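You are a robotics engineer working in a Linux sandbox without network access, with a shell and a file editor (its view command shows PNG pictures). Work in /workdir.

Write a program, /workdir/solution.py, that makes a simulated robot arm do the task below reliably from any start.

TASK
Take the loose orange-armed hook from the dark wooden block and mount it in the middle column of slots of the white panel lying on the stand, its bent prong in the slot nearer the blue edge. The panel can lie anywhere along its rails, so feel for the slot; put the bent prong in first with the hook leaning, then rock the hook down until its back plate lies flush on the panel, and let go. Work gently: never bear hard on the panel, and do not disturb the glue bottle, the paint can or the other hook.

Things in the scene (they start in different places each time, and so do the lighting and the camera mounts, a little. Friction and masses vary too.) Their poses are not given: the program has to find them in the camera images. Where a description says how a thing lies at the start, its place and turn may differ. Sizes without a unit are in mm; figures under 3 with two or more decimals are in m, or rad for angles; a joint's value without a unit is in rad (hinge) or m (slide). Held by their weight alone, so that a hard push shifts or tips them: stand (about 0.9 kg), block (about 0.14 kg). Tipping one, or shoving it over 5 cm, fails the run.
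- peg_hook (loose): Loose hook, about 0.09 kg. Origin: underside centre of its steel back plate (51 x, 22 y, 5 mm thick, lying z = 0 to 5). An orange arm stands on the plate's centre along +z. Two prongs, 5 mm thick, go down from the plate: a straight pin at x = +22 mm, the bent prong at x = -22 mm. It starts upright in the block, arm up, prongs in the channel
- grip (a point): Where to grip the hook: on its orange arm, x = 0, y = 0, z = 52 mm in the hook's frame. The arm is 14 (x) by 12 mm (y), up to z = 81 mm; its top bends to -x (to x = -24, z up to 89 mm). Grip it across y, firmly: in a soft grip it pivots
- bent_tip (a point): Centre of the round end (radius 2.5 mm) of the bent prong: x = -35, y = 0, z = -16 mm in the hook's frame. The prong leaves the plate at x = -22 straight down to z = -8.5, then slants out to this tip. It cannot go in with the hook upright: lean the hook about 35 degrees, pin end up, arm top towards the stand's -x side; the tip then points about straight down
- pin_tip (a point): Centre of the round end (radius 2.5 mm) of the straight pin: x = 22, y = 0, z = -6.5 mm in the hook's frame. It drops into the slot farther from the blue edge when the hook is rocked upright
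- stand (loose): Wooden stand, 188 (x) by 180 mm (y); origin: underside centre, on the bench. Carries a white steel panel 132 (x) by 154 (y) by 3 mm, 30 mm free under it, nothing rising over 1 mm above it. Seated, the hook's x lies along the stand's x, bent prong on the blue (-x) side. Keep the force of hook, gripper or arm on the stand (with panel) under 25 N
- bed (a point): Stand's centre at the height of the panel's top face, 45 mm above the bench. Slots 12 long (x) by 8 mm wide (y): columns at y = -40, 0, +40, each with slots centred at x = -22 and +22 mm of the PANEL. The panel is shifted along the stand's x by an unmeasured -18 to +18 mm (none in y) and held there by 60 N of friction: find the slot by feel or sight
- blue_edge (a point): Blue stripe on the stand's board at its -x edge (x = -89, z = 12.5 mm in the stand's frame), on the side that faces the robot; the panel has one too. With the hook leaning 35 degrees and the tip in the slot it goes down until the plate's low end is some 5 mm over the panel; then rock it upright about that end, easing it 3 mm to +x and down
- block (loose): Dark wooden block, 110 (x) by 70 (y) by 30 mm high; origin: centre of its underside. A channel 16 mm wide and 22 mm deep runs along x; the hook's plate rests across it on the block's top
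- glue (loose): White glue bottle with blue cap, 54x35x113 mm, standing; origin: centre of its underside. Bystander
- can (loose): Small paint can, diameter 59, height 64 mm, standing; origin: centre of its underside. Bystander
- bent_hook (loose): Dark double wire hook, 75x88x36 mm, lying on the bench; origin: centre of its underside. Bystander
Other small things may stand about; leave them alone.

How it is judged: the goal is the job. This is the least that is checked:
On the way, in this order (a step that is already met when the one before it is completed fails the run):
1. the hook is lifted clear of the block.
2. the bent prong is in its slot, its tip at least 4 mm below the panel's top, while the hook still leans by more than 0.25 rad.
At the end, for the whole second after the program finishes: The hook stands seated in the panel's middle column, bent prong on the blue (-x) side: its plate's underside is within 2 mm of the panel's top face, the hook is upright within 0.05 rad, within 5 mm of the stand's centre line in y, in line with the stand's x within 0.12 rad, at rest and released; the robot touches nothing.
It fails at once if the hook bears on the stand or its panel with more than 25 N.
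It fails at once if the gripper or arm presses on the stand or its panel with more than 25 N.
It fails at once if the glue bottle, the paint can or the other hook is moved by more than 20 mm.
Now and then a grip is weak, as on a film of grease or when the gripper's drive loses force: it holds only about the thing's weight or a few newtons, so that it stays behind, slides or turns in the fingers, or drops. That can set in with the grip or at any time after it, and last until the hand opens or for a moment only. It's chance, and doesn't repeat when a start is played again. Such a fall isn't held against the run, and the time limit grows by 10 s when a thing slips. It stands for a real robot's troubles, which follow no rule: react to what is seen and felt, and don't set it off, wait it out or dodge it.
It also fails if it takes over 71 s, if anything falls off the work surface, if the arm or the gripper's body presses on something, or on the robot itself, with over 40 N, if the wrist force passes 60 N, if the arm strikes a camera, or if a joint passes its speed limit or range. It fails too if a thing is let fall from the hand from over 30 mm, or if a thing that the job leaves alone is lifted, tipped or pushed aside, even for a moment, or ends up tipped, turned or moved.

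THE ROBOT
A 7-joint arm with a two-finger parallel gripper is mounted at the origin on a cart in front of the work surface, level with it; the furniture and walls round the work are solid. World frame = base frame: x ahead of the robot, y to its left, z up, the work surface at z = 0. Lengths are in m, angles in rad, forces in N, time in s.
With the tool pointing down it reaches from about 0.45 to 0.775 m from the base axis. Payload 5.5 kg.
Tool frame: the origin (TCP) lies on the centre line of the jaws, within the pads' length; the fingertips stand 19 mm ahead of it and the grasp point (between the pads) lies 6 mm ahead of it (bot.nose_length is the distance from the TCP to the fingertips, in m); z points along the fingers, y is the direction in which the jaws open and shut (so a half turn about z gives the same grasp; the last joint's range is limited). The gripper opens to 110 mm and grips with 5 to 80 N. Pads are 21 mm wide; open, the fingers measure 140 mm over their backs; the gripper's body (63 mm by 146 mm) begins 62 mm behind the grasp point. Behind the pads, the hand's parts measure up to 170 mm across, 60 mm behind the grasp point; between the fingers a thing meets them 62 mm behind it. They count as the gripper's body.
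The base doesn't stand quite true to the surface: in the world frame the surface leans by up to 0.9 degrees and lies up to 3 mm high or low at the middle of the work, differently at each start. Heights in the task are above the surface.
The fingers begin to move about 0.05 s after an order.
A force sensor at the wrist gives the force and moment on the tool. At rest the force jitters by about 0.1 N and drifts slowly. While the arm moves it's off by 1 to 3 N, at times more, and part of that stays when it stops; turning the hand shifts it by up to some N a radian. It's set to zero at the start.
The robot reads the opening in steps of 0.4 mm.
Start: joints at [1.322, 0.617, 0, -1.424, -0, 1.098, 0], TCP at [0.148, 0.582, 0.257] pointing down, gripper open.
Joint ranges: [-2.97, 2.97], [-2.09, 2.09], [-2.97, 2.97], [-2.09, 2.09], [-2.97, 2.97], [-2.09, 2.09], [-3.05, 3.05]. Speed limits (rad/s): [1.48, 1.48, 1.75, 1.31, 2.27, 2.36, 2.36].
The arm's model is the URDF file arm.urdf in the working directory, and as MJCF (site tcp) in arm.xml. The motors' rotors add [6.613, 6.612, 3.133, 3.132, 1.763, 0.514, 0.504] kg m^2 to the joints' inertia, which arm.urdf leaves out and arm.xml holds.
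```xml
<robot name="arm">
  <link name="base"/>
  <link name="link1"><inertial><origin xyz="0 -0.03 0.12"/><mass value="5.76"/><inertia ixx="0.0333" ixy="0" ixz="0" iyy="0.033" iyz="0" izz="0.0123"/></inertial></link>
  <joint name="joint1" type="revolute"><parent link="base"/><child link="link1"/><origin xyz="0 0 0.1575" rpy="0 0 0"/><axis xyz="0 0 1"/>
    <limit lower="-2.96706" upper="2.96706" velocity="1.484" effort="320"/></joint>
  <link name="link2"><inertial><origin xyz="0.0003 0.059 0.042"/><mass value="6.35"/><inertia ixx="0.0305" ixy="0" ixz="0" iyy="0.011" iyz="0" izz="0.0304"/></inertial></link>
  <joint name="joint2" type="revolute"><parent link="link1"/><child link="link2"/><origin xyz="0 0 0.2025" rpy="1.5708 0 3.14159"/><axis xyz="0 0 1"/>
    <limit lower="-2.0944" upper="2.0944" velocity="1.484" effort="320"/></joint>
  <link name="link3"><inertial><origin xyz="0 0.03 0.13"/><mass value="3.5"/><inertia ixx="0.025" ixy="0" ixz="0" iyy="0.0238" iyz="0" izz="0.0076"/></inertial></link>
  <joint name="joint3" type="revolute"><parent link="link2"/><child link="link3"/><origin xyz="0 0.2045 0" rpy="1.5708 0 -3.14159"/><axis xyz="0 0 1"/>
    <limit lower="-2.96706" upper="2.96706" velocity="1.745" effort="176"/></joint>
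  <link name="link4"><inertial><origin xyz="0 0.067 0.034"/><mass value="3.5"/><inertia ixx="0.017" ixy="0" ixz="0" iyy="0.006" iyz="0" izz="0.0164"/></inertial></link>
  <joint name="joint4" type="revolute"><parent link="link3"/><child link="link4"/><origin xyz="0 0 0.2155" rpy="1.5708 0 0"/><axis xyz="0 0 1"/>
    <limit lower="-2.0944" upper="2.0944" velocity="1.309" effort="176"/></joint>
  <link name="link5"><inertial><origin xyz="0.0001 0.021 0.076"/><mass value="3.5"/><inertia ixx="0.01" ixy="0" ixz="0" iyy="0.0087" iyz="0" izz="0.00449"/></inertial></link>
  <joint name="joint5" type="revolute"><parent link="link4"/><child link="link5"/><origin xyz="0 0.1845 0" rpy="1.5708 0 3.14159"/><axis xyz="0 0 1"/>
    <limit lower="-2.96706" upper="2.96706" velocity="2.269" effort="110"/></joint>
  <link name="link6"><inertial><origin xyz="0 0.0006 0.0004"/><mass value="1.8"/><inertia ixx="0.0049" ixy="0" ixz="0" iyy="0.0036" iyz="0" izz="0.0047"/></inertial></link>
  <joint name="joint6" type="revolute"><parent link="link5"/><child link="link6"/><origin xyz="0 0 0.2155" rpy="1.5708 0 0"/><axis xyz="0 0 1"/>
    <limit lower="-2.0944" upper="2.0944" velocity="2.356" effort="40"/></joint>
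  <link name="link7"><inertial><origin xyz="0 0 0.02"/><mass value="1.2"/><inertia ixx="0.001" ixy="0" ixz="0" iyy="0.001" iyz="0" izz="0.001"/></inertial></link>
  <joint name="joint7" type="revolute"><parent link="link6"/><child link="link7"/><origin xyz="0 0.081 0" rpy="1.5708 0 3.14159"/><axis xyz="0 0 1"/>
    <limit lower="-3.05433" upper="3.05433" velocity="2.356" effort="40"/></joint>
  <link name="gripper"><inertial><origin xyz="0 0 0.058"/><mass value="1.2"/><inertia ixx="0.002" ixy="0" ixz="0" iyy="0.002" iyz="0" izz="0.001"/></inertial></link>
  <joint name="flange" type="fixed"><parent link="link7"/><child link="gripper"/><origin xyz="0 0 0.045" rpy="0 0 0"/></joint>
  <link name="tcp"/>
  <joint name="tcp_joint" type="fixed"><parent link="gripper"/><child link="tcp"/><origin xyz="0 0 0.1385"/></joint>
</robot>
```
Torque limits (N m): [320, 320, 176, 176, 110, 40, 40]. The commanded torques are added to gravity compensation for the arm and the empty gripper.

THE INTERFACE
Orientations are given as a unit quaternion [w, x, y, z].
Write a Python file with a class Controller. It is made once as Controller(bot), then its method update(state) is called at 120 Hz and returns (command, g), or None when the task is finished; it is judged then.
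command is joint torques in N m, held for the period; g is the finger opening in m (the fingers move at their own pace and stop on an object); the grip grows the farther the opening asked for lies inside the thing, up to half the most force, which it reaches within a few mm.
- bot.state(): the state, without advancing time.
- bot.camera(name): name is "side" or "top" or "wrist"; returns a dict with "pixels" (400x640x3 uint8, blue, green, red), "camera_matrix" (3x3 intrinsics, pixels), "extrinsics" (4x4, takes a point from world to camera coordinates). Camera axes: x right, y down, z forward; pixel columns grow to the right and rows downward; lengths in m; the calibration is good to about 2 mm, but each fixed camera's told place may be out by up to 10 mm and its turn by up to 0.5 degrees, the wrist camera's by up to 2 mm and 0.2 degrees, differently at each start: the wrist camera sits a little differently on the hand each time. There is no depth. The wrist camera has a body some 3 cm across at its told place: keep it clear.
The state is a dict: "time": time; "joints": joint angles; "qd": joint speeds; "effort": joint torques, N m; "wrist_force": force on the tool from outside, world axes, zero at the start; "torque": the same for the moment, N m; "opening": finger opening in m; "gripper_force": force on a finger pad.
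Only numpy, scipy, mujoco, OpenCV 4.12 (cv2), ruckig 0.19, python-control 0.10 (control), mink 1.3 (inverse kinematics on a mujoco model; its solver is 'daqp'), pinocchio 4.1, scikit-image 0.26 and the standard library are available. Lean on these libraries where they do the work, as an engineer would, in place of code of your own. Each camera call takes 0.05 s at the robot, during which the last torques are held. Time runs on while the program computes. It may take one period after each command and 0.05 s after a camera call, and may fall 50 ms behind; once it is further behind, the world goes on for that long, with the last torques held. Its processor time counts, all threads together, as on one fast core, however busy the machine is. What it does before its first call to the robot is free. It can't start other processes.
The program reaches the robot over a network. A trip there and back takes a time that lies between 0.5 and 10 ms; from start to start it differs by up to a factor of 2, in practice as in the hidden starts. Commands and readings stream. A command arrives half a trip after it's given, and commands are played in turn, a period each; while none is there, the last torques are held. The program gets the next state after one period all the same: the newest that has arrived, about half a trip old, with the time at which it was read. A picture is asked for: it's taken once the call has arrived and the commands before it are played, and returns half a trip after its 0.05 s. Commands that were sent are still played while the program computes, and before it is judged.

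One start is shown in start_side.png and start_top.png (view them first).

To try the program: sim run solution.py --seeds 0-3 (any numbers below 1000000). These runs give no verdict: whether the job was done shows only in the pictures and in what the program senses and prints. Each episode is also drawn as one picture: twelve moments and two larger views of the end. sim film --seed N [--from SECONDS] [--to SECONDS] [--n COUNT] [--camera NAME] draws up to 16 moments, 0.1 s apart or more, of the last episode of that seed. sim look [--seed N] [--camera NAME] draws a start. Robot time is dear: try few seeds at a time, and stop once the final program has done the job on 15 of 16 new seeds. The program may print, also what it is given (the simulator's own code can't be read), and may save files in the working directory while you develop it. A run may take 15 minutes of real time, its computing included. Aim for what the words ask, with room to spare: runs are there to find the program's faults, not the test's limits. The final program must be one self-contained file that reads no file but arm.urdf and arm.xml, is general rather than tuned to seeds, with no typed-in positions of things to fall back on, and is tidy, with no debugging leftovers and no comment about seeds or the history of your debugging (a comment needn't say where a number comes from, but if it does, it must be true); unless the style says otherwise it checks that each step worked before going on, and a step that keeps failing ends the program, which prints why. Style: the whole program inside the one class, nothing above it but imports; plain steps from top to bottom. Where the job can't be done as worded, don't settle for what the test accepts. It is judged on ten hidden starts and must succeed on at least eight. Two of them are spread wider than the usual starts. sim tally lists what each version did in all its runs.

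View /workdir/start_side.png

View /workdir/start_top.png

```bash
cd /workdir; ls -la; cat arm.xml; sim --help; nproc; python -V
```

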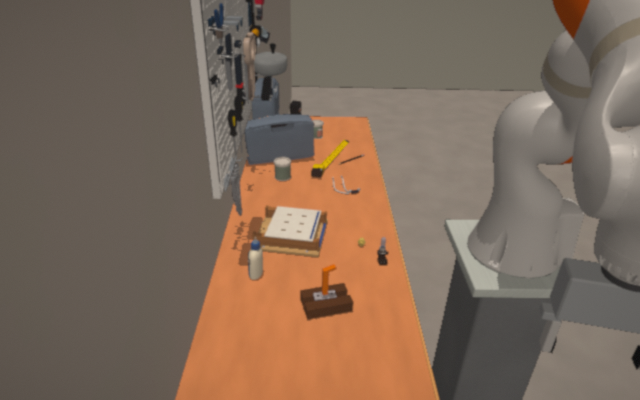

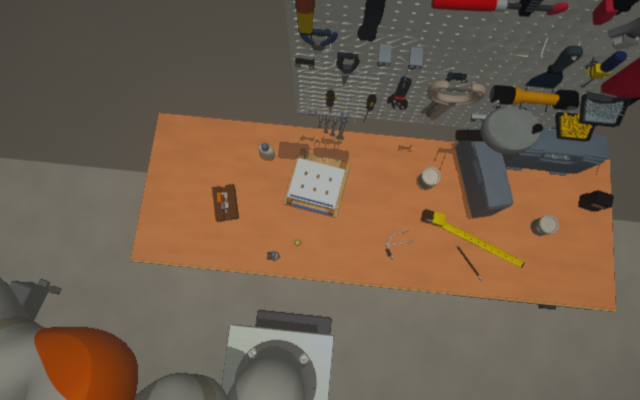

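```text
total 524
drwxr-xr-x  3 agent agent   4096 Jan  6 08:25 .
drwxr-xr-x 23 root  root    4096 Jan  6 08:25 ..
-rw-r--r--  1 agent agent   3287 Jan  1  1970 arm.urdf
-rw-r--r--  1 agent agent   2241 Jan  1  1970 arm.xml
drwxr-xr-x  2 agent agent   4096 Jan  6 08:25 pics
-rw-r--r--  1 agent agent 266252 Jan  1  1970 start_side.png
-rw-r--r--  1 agent agent 242679 Jan  1  1970 start_top.png
<mujoco model="arm">
  <compiler angle="radian" eulerseq="XYZ"/>
  <worldbody>
    <body name="link1" pos="0 0 0.1575" euler="0 0 0">
      <joint name="joint1" axis="0 0 1" range="-2.96706 2.96706" armature="6.61"/>
      <inertial pos="0 -0.03 0.12" mass="5.76" fullinertia="0.0333 0.033 0.0123 0 0 0"/>
      <body name="link2" pos="0 0 0.2025" euler="1.5708 0 3.14159">
        <joint name="joint2" axis="0 0 1" range="-2.0944 2.0944" armature="6.61"/>
        <inertial pos="0.0003 0.059 0.042" mass="6.35" fullinertia="0.0305 0.011 0.0304 0 0 0"/>
        <body name="link3" pos="0 0.2045 0" euler="1.5708 0 -3.14159">
          <joint name="joint3" axis="0 0 1" range="-2.96706 2.96706" armature="3.13"/>
          <inertial pos="0 0.03 0.13" mass="3.5" fullinertia="0.025 0.0238 0.0076 0 0 0"/>
          <body name="link4" pos="0 0 0.2155" euler="1.5708 0 0">
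            <joint name="joint4" axis="0 0 1" range="-2.0944 2.0944" armature="3.13"/>
            <inertial pos="0 0.067 0.034" mass="3.5" fullinertia="0.017 0.006 0.0164 0 0 0"/>
            <body name="link5" pos="0 0.1845 0" euler="1.5708 0 3.14159">
              <joint name="joint5" axis="0 0 1" range="-2.96706 2.96706" armature="1.76"/>
              <inertial pos="0.0001 0.021 0.076" mass="3.5" fullinertia="0.01 0.0087 0.00449 0 0 0"/>
              <body name="link6" pos="0 0 0.2155" euler="1.5708 0 0">
                <joint name="joint6" axis="0 0 1" range="-2.0944 2.0944" armature="0.514"/>
                <inertial pos="0 0.0006 0.0004" mass="1.8" fullinertia="0.0049 0.0036 0.0047 0 0 0"/>
                <body name="link7" pos="0 0.081 0" euler="1.5708 0 3.14159">
                  <joint name="joint7" axis="0 0 1" range="-3.05433 3.05433" armature="0.504"/>
                  <inertial pos="0 0 0.02" mass="1.2" fullinertia="0.001 0.001 0.001 0 0 0"/>
                  <body name="gripper" pos="0 0 0.045" euler="0 0 0">
                    <inertial pos="0 0 0.058" mass="1.2" diaginertia="0.002 0.002 0.001"/>
                    <site name="tcp" pos="0 0 0.1385"/>
                  </body>
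                </body>
              </body>
            </body>
          </body>
        </body>
      </body>
    </body>
  </worldbody>
</mujoco>usage: sim [-h] {run,look,film,tally} ...

positional arguments:
  {run,look,film,tally}

options:
  -h, --help            show this help message and exit
4
Python 3.13.15
```

```bash
cd /workdir; sim run --help; sim look --help; sim film --help; sim tally; for s in 1 2 3 4 5 6; do sim look --seed $s --camera top; done; sim look --seed 1 --camera wrist; ls pics
```

```text
usage: sim run [-h] [--seeds SEEDS] [--film] program

positional arguments:
  program

options:
  -h, --help     show this help message and exit
  --seeds SEEDS
  --film
usage: sim look [-h] [--seed SEED] [--camera CAMERA]

options:
  -h, --help       show this help message and exit
  --seed SEED
  --camera CAMERA
usage: sim film [-h] [--seed SEED] [--from START] [--to STOP] [--n N]
                [--camera CAMERA]

options:
  -h, --help       show this help message and exit
  --seed SEED
  --from START
  --to STOP
  --n N
  --camera CAMERA
no runs yet
picture: /workdir/pics/look_1.png
picture: /workdir/pics/look_2.png
picture: /workdir/pics/look_3.png
picture: /workdir/pics/look_4.png
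picture: /workdir/pics/look_5.png
picture: /workdir/pics/look_6.png
picture: /workdir/pics/look_7.png
look_1.png
look_2.png
look_3.png
look_4.png
look_5.png
look_6.png
look_7.png
```

```bash
cd /workdir; python -c "
import cv2,numpy as np
I=[cv2.imread(f'pics/look_{i}.png') for i in range(1,8)]
print([i.shape for i in I])
cv2.imwrite('m.png',np.vstack([np.hstack(I[k:k+2]) for k in (0,2,4)]))"
```

View /workdir/m.png

View /workdir/pics/look_7.png

```text
[(400, 640, 3), (400, 640, 3), (400, 640, 3), (400, 640, 3), (400, 640, 3), (400, 640, 3), (400, 640, 3)]
```

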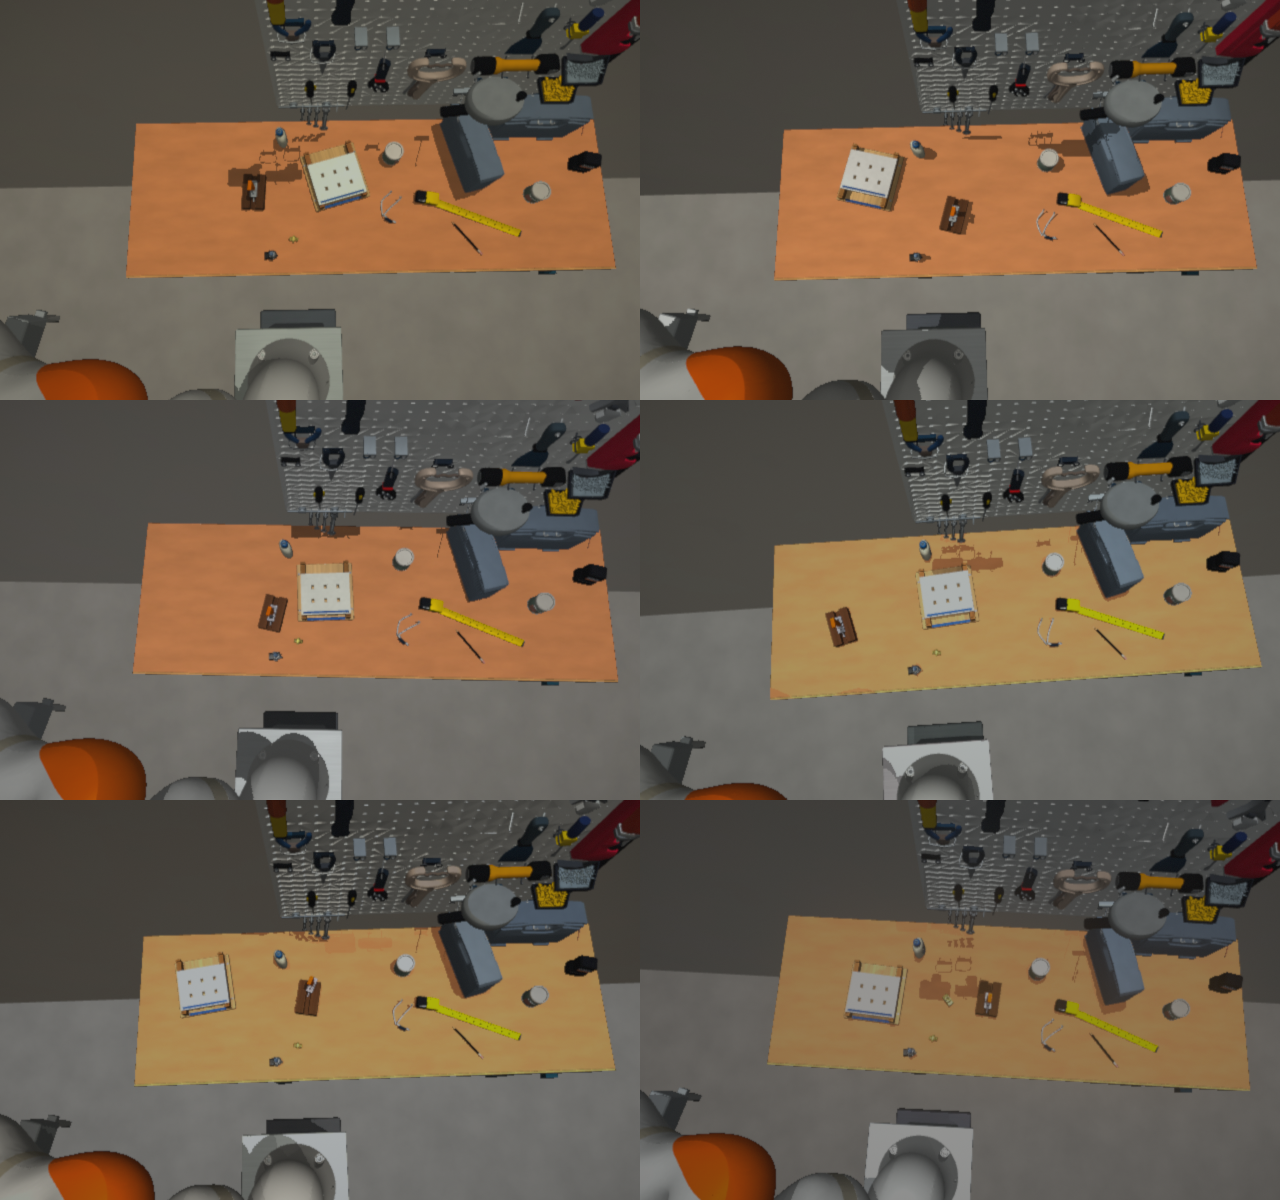

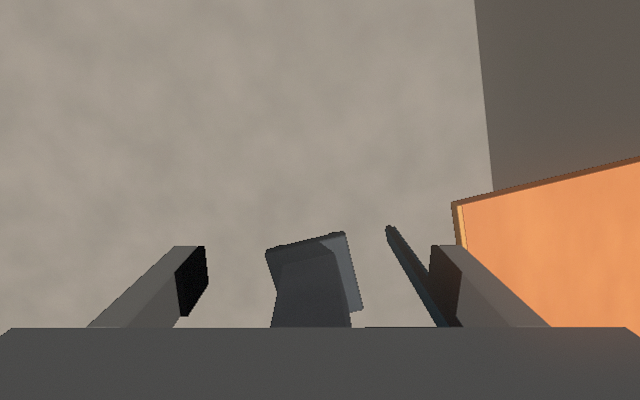

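```bash
cd /workdir; mkdir -p d; cat > p0.py <<'E'
import numpy as np, pickle, time
class Controller:
    def __init__(s,bot):
        s.bot=bot
    def update(s,st):
        np.set_printoptions(precision=4,suppress=True)
        print(st, s.bot.nose_length,[a for a in dir(s.bot) if a[0]!='_'])
        D={}
        for n in ('top','side','wrist'):
            c=s.bot.camera(n); D[n]=c; print(n,c['camera_matrix'],np.linalg.inv(c['extrinsics']),sep='\n')
        D['st']=st
        pickle.dump(D,open('d/p0.pkl','wb'))
        return None
E
sim run p0.py --seeds 1
python -c "
import cv2,numpy as np
I=[cv2.imread(f'pics/look_{i}.png') for i in range(1,7)]
C=[(254,190),(316,215),(272,212),(202,227),(308,196),(348,198)]
o=[cv2.resize(i[y-35:y+35,x-35:x+35],None,fx=6,fy=6,interpolation=cv2.INTER_CUBIC) for i,(x,y) in zip(I,C)]
cv2.imwrite('m.png',np.vstack([np.hstack(o[:3]),np.hstack(o[3:])]))"
```

View /workdir/m.png

```text
seed 1: ran (1.45 s)
  peaks (forces smoothed over 0.04 s; joint_speed as a share of its limit): {'wrist_N': 0.45, 'joint_speed': 0.01}
  printed:
    {'time': 0.0, 'joints': array([ 1.322 ,  0.6179,  0.    , -1.4248,  0.    ,  1.0983, -0.    ]), 'qd': array([-0.0033, -0.0002,  0.0042,  0.0032,  0.0023,  0.003 ,  0.0017]), 'effort': array([ -0.7697, -60.0424,  -0.8016,  24.8323,  -0.633 ,   0.0081,
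             0.0468]), 'wrist_force': array([0., 0., 0.]), 'torque': array([ 0.0031, -0.0071,  0.0021]), 'gripper_force': 0.0, 'opening': 0.110466} 0.019 ['Unreachable', 'camera', 'nose_length', 'state']
    top
    [[434.6762   0.     317.6664]
     [  0.     434.6762 202.1777]
     [  0.       0.       1.    ]]
    [[-0.0188 -0.9834  0.1807  0.2773]
     [-0.9998  0.0182 -0.0049 -0.0773]
     [ 0.0016 -0.1808 -0.9835  1.3576]
     [ 0.      0.      0.      1.    ]]
    side
    [[466.635    0.     319.2321]
     [  0.     466.635  206.3077]
     [  0.       0.       1.    ]]
    [[-0.9995  0.0105 -0.0305  0.5671]
     [ 0.0315  0.5272 -0.8492  1.0447]
     [ 0.0071 -0.8497 -0.5273  0.7826]
     [ 0.      0.      0.      1.    ]]
    wrist
    [[306.2382   0.     317.2171]
     [  0.     306.2382 202.268 ]
     [  0.       0.       1.    ]]
    [[ 0.9694 -0.2358 -0.0677  0.1623]
     [-0.2453 -0.9314 -0.2689  0.6505]
     [ 0.0003  0.2773 -0.9608  0.3736]
     [ 0.      0.      0.      1.    ]]
1 run
```

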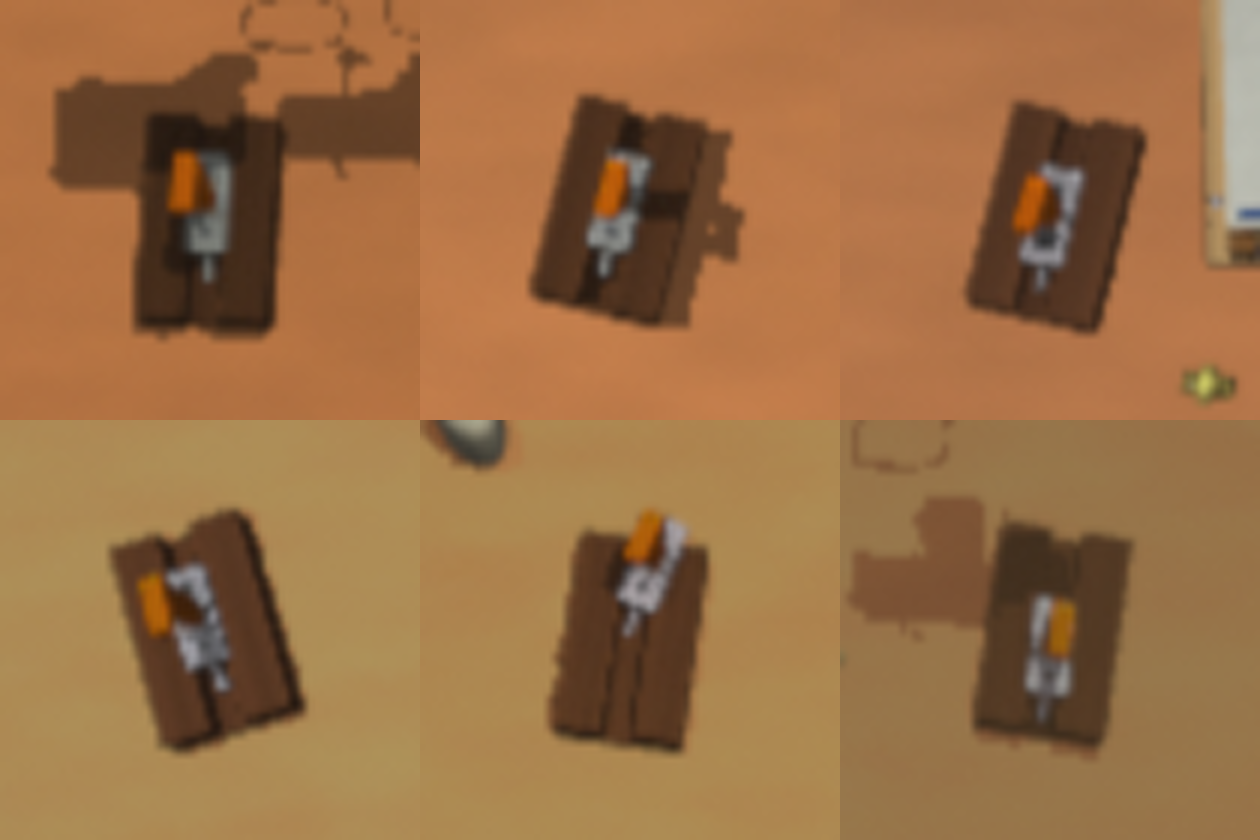

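```bash
cd /workdir; cat > p1.py <<'E'
import numpy as np, pickle, time, cv2, mujoco, zlib
from scipy.spatial.transform import Rotation as Rot
class Controller:
    DT=1/120
    def __init__(s,bot):
        s.bot=bot
        s.m=mujoco.MjModel.from_xml_path('arm.xml'); s.m.opt.gravity[:]=0
        s.d=mujoco.MjData(s.m)
        s.g=0.11; s.gen=s.run(); s.q=None; s.log=[]; s.shots=[]
        s.I=np.zeros(7)
    def fk(s,q):
        s.d.qpos[:]=q; mujoco.mj_kinematics(s.m,s.d); mujoco.mj_comPos(s.m,s.d)
        T=np.eye(4); T[:3,:3]=s.d.site_xmat[0].reshape(3,3); T[:3,3]=s.d.site_xpos[0]; return T
    def ik(s,T,q):
        q=q.copy(); J=np.zeros((6,7)); free=[0,1,3,4,5,6]
        for _ in range(30):
            C=s.fk(q); e=np.r_[T[:3,3]-C[:3,3],Rot.from_matrix(T[:3,:3]@C[:3,:3].T).as_rotvec()]
            if np.abs(e).max()<1e-7: break
            mujoco.mj_jacSite(s.m,s.d,J[:3],J[3:],0)
            q+=np.clip(J.T@np.linalg.solve(J@J.T+1e-6*np.eye(6),e),-.3,.3)
        return q
    def update(s,st):
        s.st=st
        if s.q is None: s.q=st['joints'].copy(); s.qp=s.q.copy(); s.vp=np.zeros(7)
        try: next(s.gen)
        except StopIteration:
            pickle.dump(dict(log=s.log,shots=s.shots),open(f'd/{s.tag}.pkl','wb')); return None
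        v=(s.q-s.qp)/s.DT; a=(v-s.vp)/s.DT
        e=s.qp-st['joints']; s.qp=s.q.copy(); s.vp=v
        w=22
        s.I+=e*s.DT*w*w*4
        s.d.qpos[:]=st['joints']; s.d.qvel[:]=v; s.d.qacc[:]=a+w*w*e+1.6*w*(v-st['qd'])+s.I
        mujoco.mj_inverse(s.m,s.d); tau=s.d.qfrc_inverse.copy()
        s.log.append(np.r_[st['time'],s.q,st['joints'],st['qd'],tau,st['wrist_force'],st['torque'],st['opening'],st['gripper_force']])
        return tau,s.g
    def wait(s,t):
        for _ in range(int(t/s.DT)): yield
    def movej(s,T,dur):
        q0=s.q.copy(); q1=s.ik(T,q0); n=int(dur/s.DT); print(np.round(q1,2))
        for i in range(1,n+1):
            u=i/n; s.q=q0+(q1-q0)*u**3*(10-15*u+6*u*u); yield
    def pose(s,p,yaw,lean=0):
        T=np.eye(4); T[:3,:3]=Rot.from_euler('ZY',[yaw,np.pi-lean]).as_matrix(); T[:3,3]=p; return T
    def shot(s,n):
        c=s.bot.camera(n); c['name']=n; c['q']=s.st['joints'].copy(); c['T']=s.fk(c['q']); c['t']=s.st['time']; s.shots.append(c); return c
    def rect(s,c,z):
        A=np.array([[0,.002,.35],[.002,0,-.5],[0,0,z],[0,0,1]])
        H=c['camera_matrix']@c['extrinsics'][:3]@A
        return cv2.warpPerspective(c['pixels'],H,(550,250),flags=cv2.WARP_INVERSE_MAP|cv2.INTER_LINEAR)
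    def run(s):
        c=s.shot('top'); s.tag='%04x'%(zlib.crc32(c['extrinsics'].tobytes())&0xffff); print('tag',s.tag)
        s.shot('side')
        h=cv2.cvtColor(s.rect(c,.045),cv2.COLOR_BGR2HSV)
        m=cv2.morphologyEx(((h[...,1]<45)&(h[...,2]>110)).astype('u1'),cv2.MORPH_CLOSE,np.ones((7,7)))
        m[:30]=0; m[215:]=0
        dt=cv2.distanceTransform(m,cv2.DIST_L2,3); r,k=np.unravel_index(dt.argmax(),dt.shape)
        P=np.array([.35+.002*r,-.5+.002*k,.045])
        h=cv2.cvtColor(s.rect(c,.115),cv2.COLOR_BGR2HSV)
        m=((h[...,1]>205)&(h[...,2]>90)&(h[...,0]<22)).astype('f4'); m=cv2.GaussianBlur(m,(0,0),3)
        r,k=np.unravel_index(m.argmax(),m.shape); Hk=np.array([.35+.002*r,-.5+.002*k,.03]); print(P,Hk)
        yield from s.wait(.2)
        yield from s.movej(s.pose(P+[-.04,0,.17],0),2.5); yield from s.wait(.4); s.shot('wrist'); yield from s.wait(.3)
        yield from s.movej(s.pose(P+[-.04,0,.08],0),1); yield from s.wait(.4); s.shot('wrist'); yield from s.wait(.3)
        yield from s.movej(s.pose(P+[-.06,0,.09],0,.6),1.5); yield from s.wait(.4); s.shot('wrist'); yield from s.wait(.3)
        yield from s.movej(s.pose(P+[-.04,0,.17],0),1.5)
        yield from s.movej(s.pose(Hk+[-.04,0,.17],0),1.5); yield from s.wait(.4); s.shot('wrist'); yield from s.wait(.3)
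        yield from s.movej(s.pose(Hk+[-.06,0,.12],0),1); yield from s.wait(.4); s.shot('wrist'); yield from s.wait(.3)
        yield from s.movej(s.pose(Hk+[0.01,0,.12],0),1); yield from s.wait(.4); s.shot('wrist'); yield from s.wait(.3)
        yield from s.movej(s.pose(Hk+[0.01,0,.065],0),1); yield from s.wait(.4); s.shot('wrist'); yield from s.wait(.3)
        yield from s.movej(s.pose(Hk+[0.01,0,.12],0),1)
        yield from s.movej(s.pose(Hk+[0.0,0,.12],1.0),1.5); yield from s.wait(.4); s.shot('wrist'); yield from s.wait(.3)
E
sim run p1.py --seeds 5; ls d pics
```

```text
seed 5: ran (21.11 s)
  peaks (forces smoothed over 0.04 s; joint_speed as a share of its limit): {'wrist_N': 4.71, 'joint_speed': 0.76}
  printed:
    tag f909
    [0.494 0.584 0.045] [ 0.598 -0.068  0.03 ]
    [ 1.07  1.03 -0.41 -0.84  0.36  1.33  0.76]
    [ 1.07  1.13 -0.39 -0.89  0.38  1.18  0.75]
    [ 1.52  1.08 -0.72 -1.31  0.11  0.64  1.12]
    [ 1.05  1.03 -0.36 -0.84  0.32  1.32  0.78]
    [ 0.15  0.64 -0.38 -1.6   0.28  0.95 -0.33]
    [ 0.13  0.68 -0.36 -1.69  0.3   0.83 -0.36]
    [ 0.11  0.81 -0.35 -1.45  0.31  0.94 -0.32]
    [ 0.1   0.89 -0.33 -1.46  0.34  0.85 -0.34]
    [ 0.11  0.81 -0.35 -1.45  0.31  0.94 -0.32]
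    [-0.15  0.76  0.05 -1.48 -0.05  0.9  -1.08]
seed 5 drawn, picture: /workdir/pics/film_2_5.png
1 run
d:
f909.pkl
p0.pkl

pics:
film_2_5.png
look_1.png
look_2.png
look_3.png
look_4.png
look_5.png
look_6.png
look_7.png
```

```bash
cd /workdir; cat > v.py <<'E'
import pickle,sys,cv2,numpy as np
D=pickle.load(open(f'd/{sys.argv[1]}.pkl','rb'))
I=[c['pixels'] for c in D['shots']]
if len(sys.argv)>2: I=[I[int(i)] for i in sys.argv[2].split(',')]
while len(I)%3: I.append(I[0]*0)
cv2.imwrite('m.png',np.vstack([np.hstack(I[k:k+3]) for k in range(0,len(I),3)]))
E
python v.py f909; python -c "import matplotlib"
```

View /workdir/m.png

View /workdir/pics/film_2_5.png

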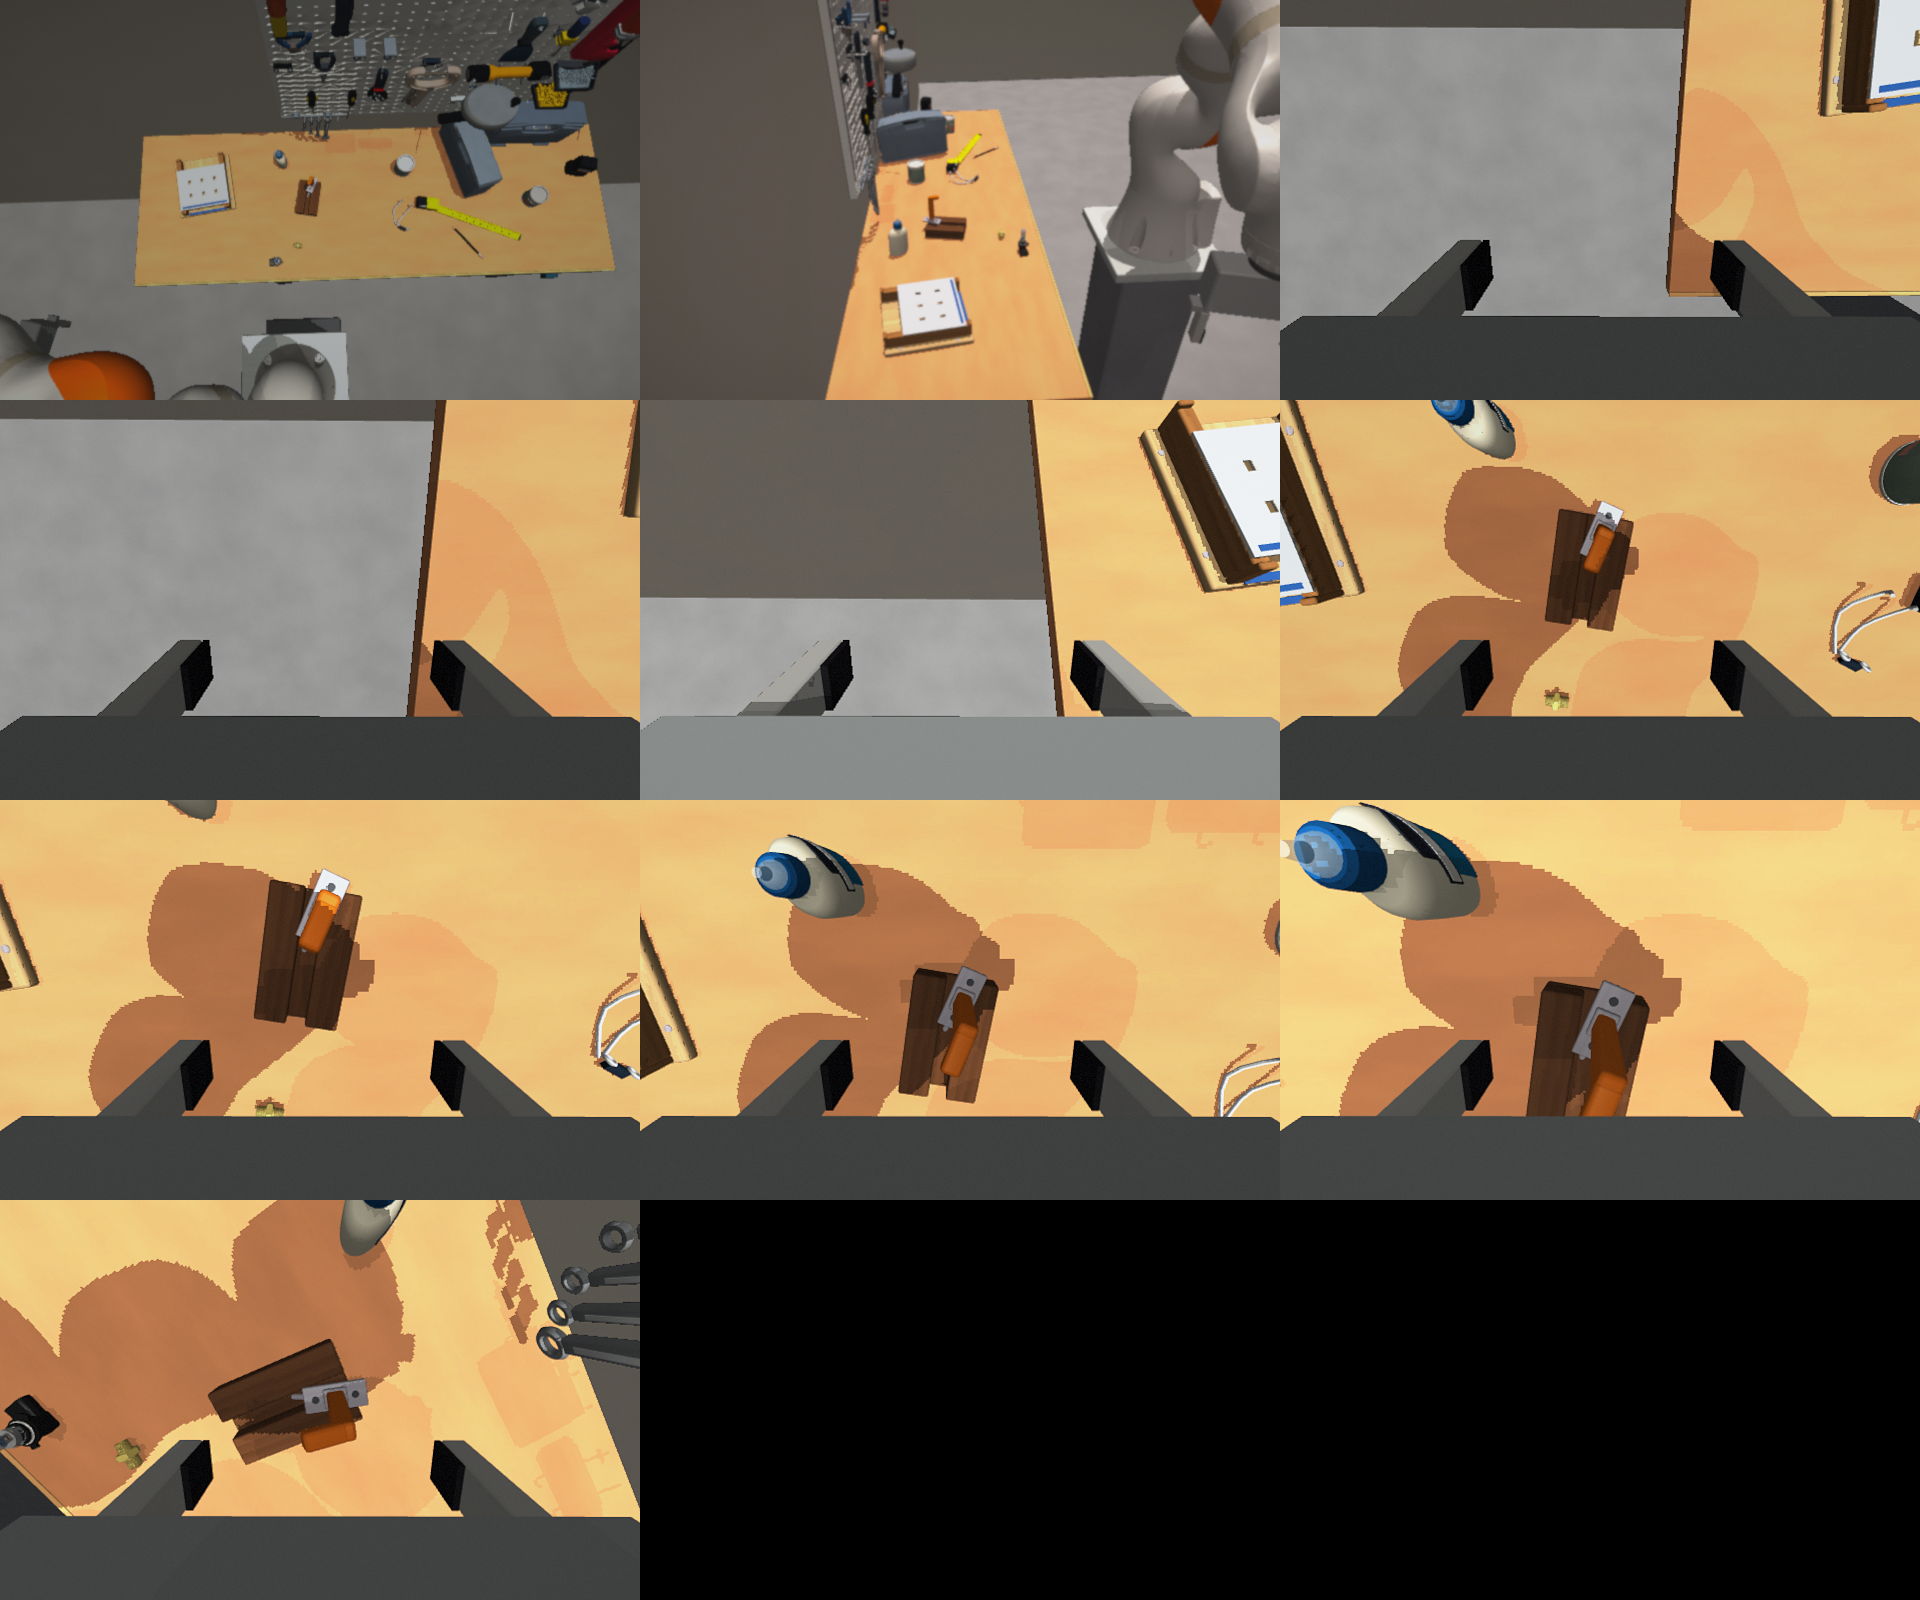

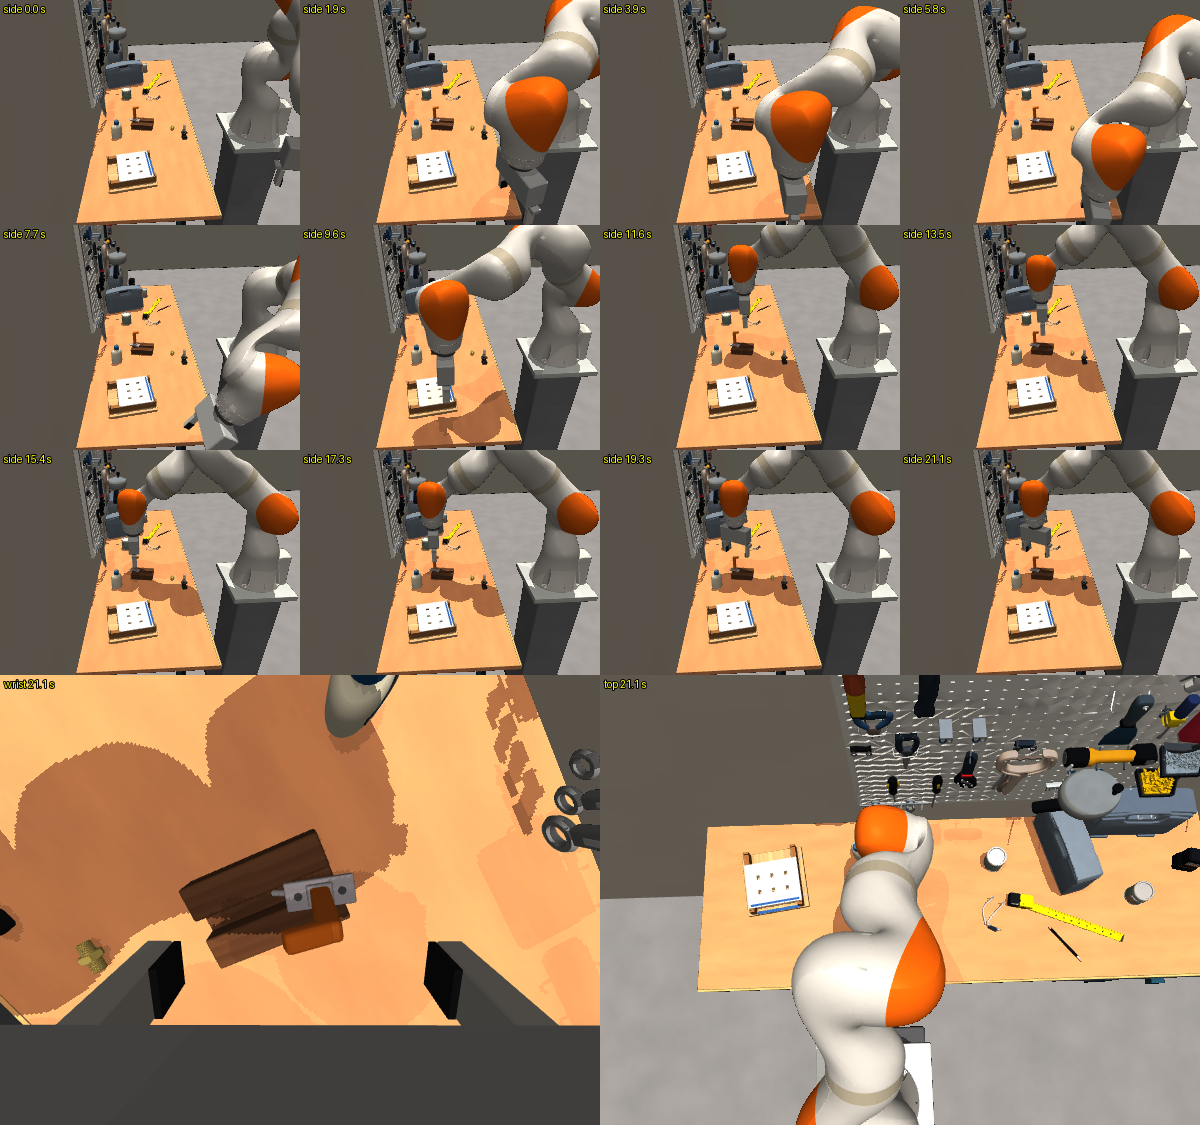

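```bash
cd /workdir; cat > pl.py <<'E'
import pickle,sys,numpy as np,matplotlib; matplotlib.use('Agg'); import matplotlib.pyplot as P, mujoco
D=pickle.load(open(f'd/{sys.argv[1]}.pkl','rb')); L=np.array(D['log']); 
if len(sys.argv)>2: L=L[(L[:,0]>float(sys.argv[2]))&(L[:,0]<float(sys.argv[3]))]
t=L[:,0]
m=mujoco.MjModel.from_xml_path('arm.xml'); d=mujoco.MjData(m)
def fk(q): d.qpos[:]=q; mujoco.mj_kinematics(m,d); return d.site_xpos[0].copy()
A=np.array([fk(q) for q in L[:,1:8]]);B=np.array([fk(q) for q in L[:,8:15]])
f,a=P.subplots(6,figsize=(16,14),sharex=True)
a[0].plot(t,(A-B)*1e3);a[0].set_ylim(-3,3);a[1].plot(t,(L[:,1:8]-L[:,8:15])*1e3);a[1].set_ylim(-10,10);a[2].plot(t,L[:,22:29]);a[3].plot(t,L[:,29:32]);a[4].plot(t,L[:,32:35]);a[5].plot(t,L[:,35]*1e3,t,L[:,36],t,B[:,2]*1e3)
for x in a:x.grid()
P.tight_layout();P.savefig('pl.png',dpi=90)
E
python pl.py f909; python -c "
import pickle,cv2,numpy as np
np.set_printoptions(precision=4,suppress=True)
S=pickle.load(open('d/f909.pkl','rb'))['shots']
for c in S[2:]: print((np.linalg.inv(c['T'])@np.linalg.inv(c['extrinsics']))[:3].ravel())
o=[cv2.resize(S[i]['pixels'][y-80:y+80,x-65:x+65],None,fx=5,fy=5,interpolation=cv2.INTER_NEAREST) for i,x,y in [(6,320,120),(8,320,245),(9,330,210)]]
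cv2.imwrite('m.png',np.hstack(o))"
```

View /workdir/m.png

View /workdir/pl.png

```text
[-0.0009  0.9606  0.2779 -0.0708 -1.     -0.0008 -0.0006  0.0029 -0.0003
 -0.2779  0.9606 -0.1176]
[-0.0009  0.9606  0.2779 -0.0708 -1.     -0.0008 -0.0006  0.0029 -0.0003
 -0.2779  0.9606 -0.1176]
[-0.0009  0.9606  0.2779 -0.0708 -1.     -0.0008 -0.0006  0.0029 -0.0003
 -0.2779  0.9606 -0.1176]
[-0.001   0.9606  0.2779 -0.0708 -1.     -0.0008 -0.0006  0.0029 -0.0003
 -0.2779  0.9606 -0.1176]
[-0.0009  0.9606  0.2779 -0.0708 -1.     -0.0008 -0.0006  0.0029 -0.0003
 -0.2779  0.9606 -0.1176]
[-0.0009  0.9606  0.2779 -0.0708 -1.     -0.0008 -0.0006  0.0029 -0.0003
 -0.2779  0.9606 -0.1176]
[-0.001   0.9606  0.2779 -0.0708 -1.     -0.0008 -0.0006  0.0029 -0.0003
 -0.2779  0.9606 -0.1176]
[-0.001   0.9606  0.2779 -0.0708 -1.     -0.0008 -0.0006  0.0029 -0.0003
 -0.2779  0.9606 -0.1176]
```

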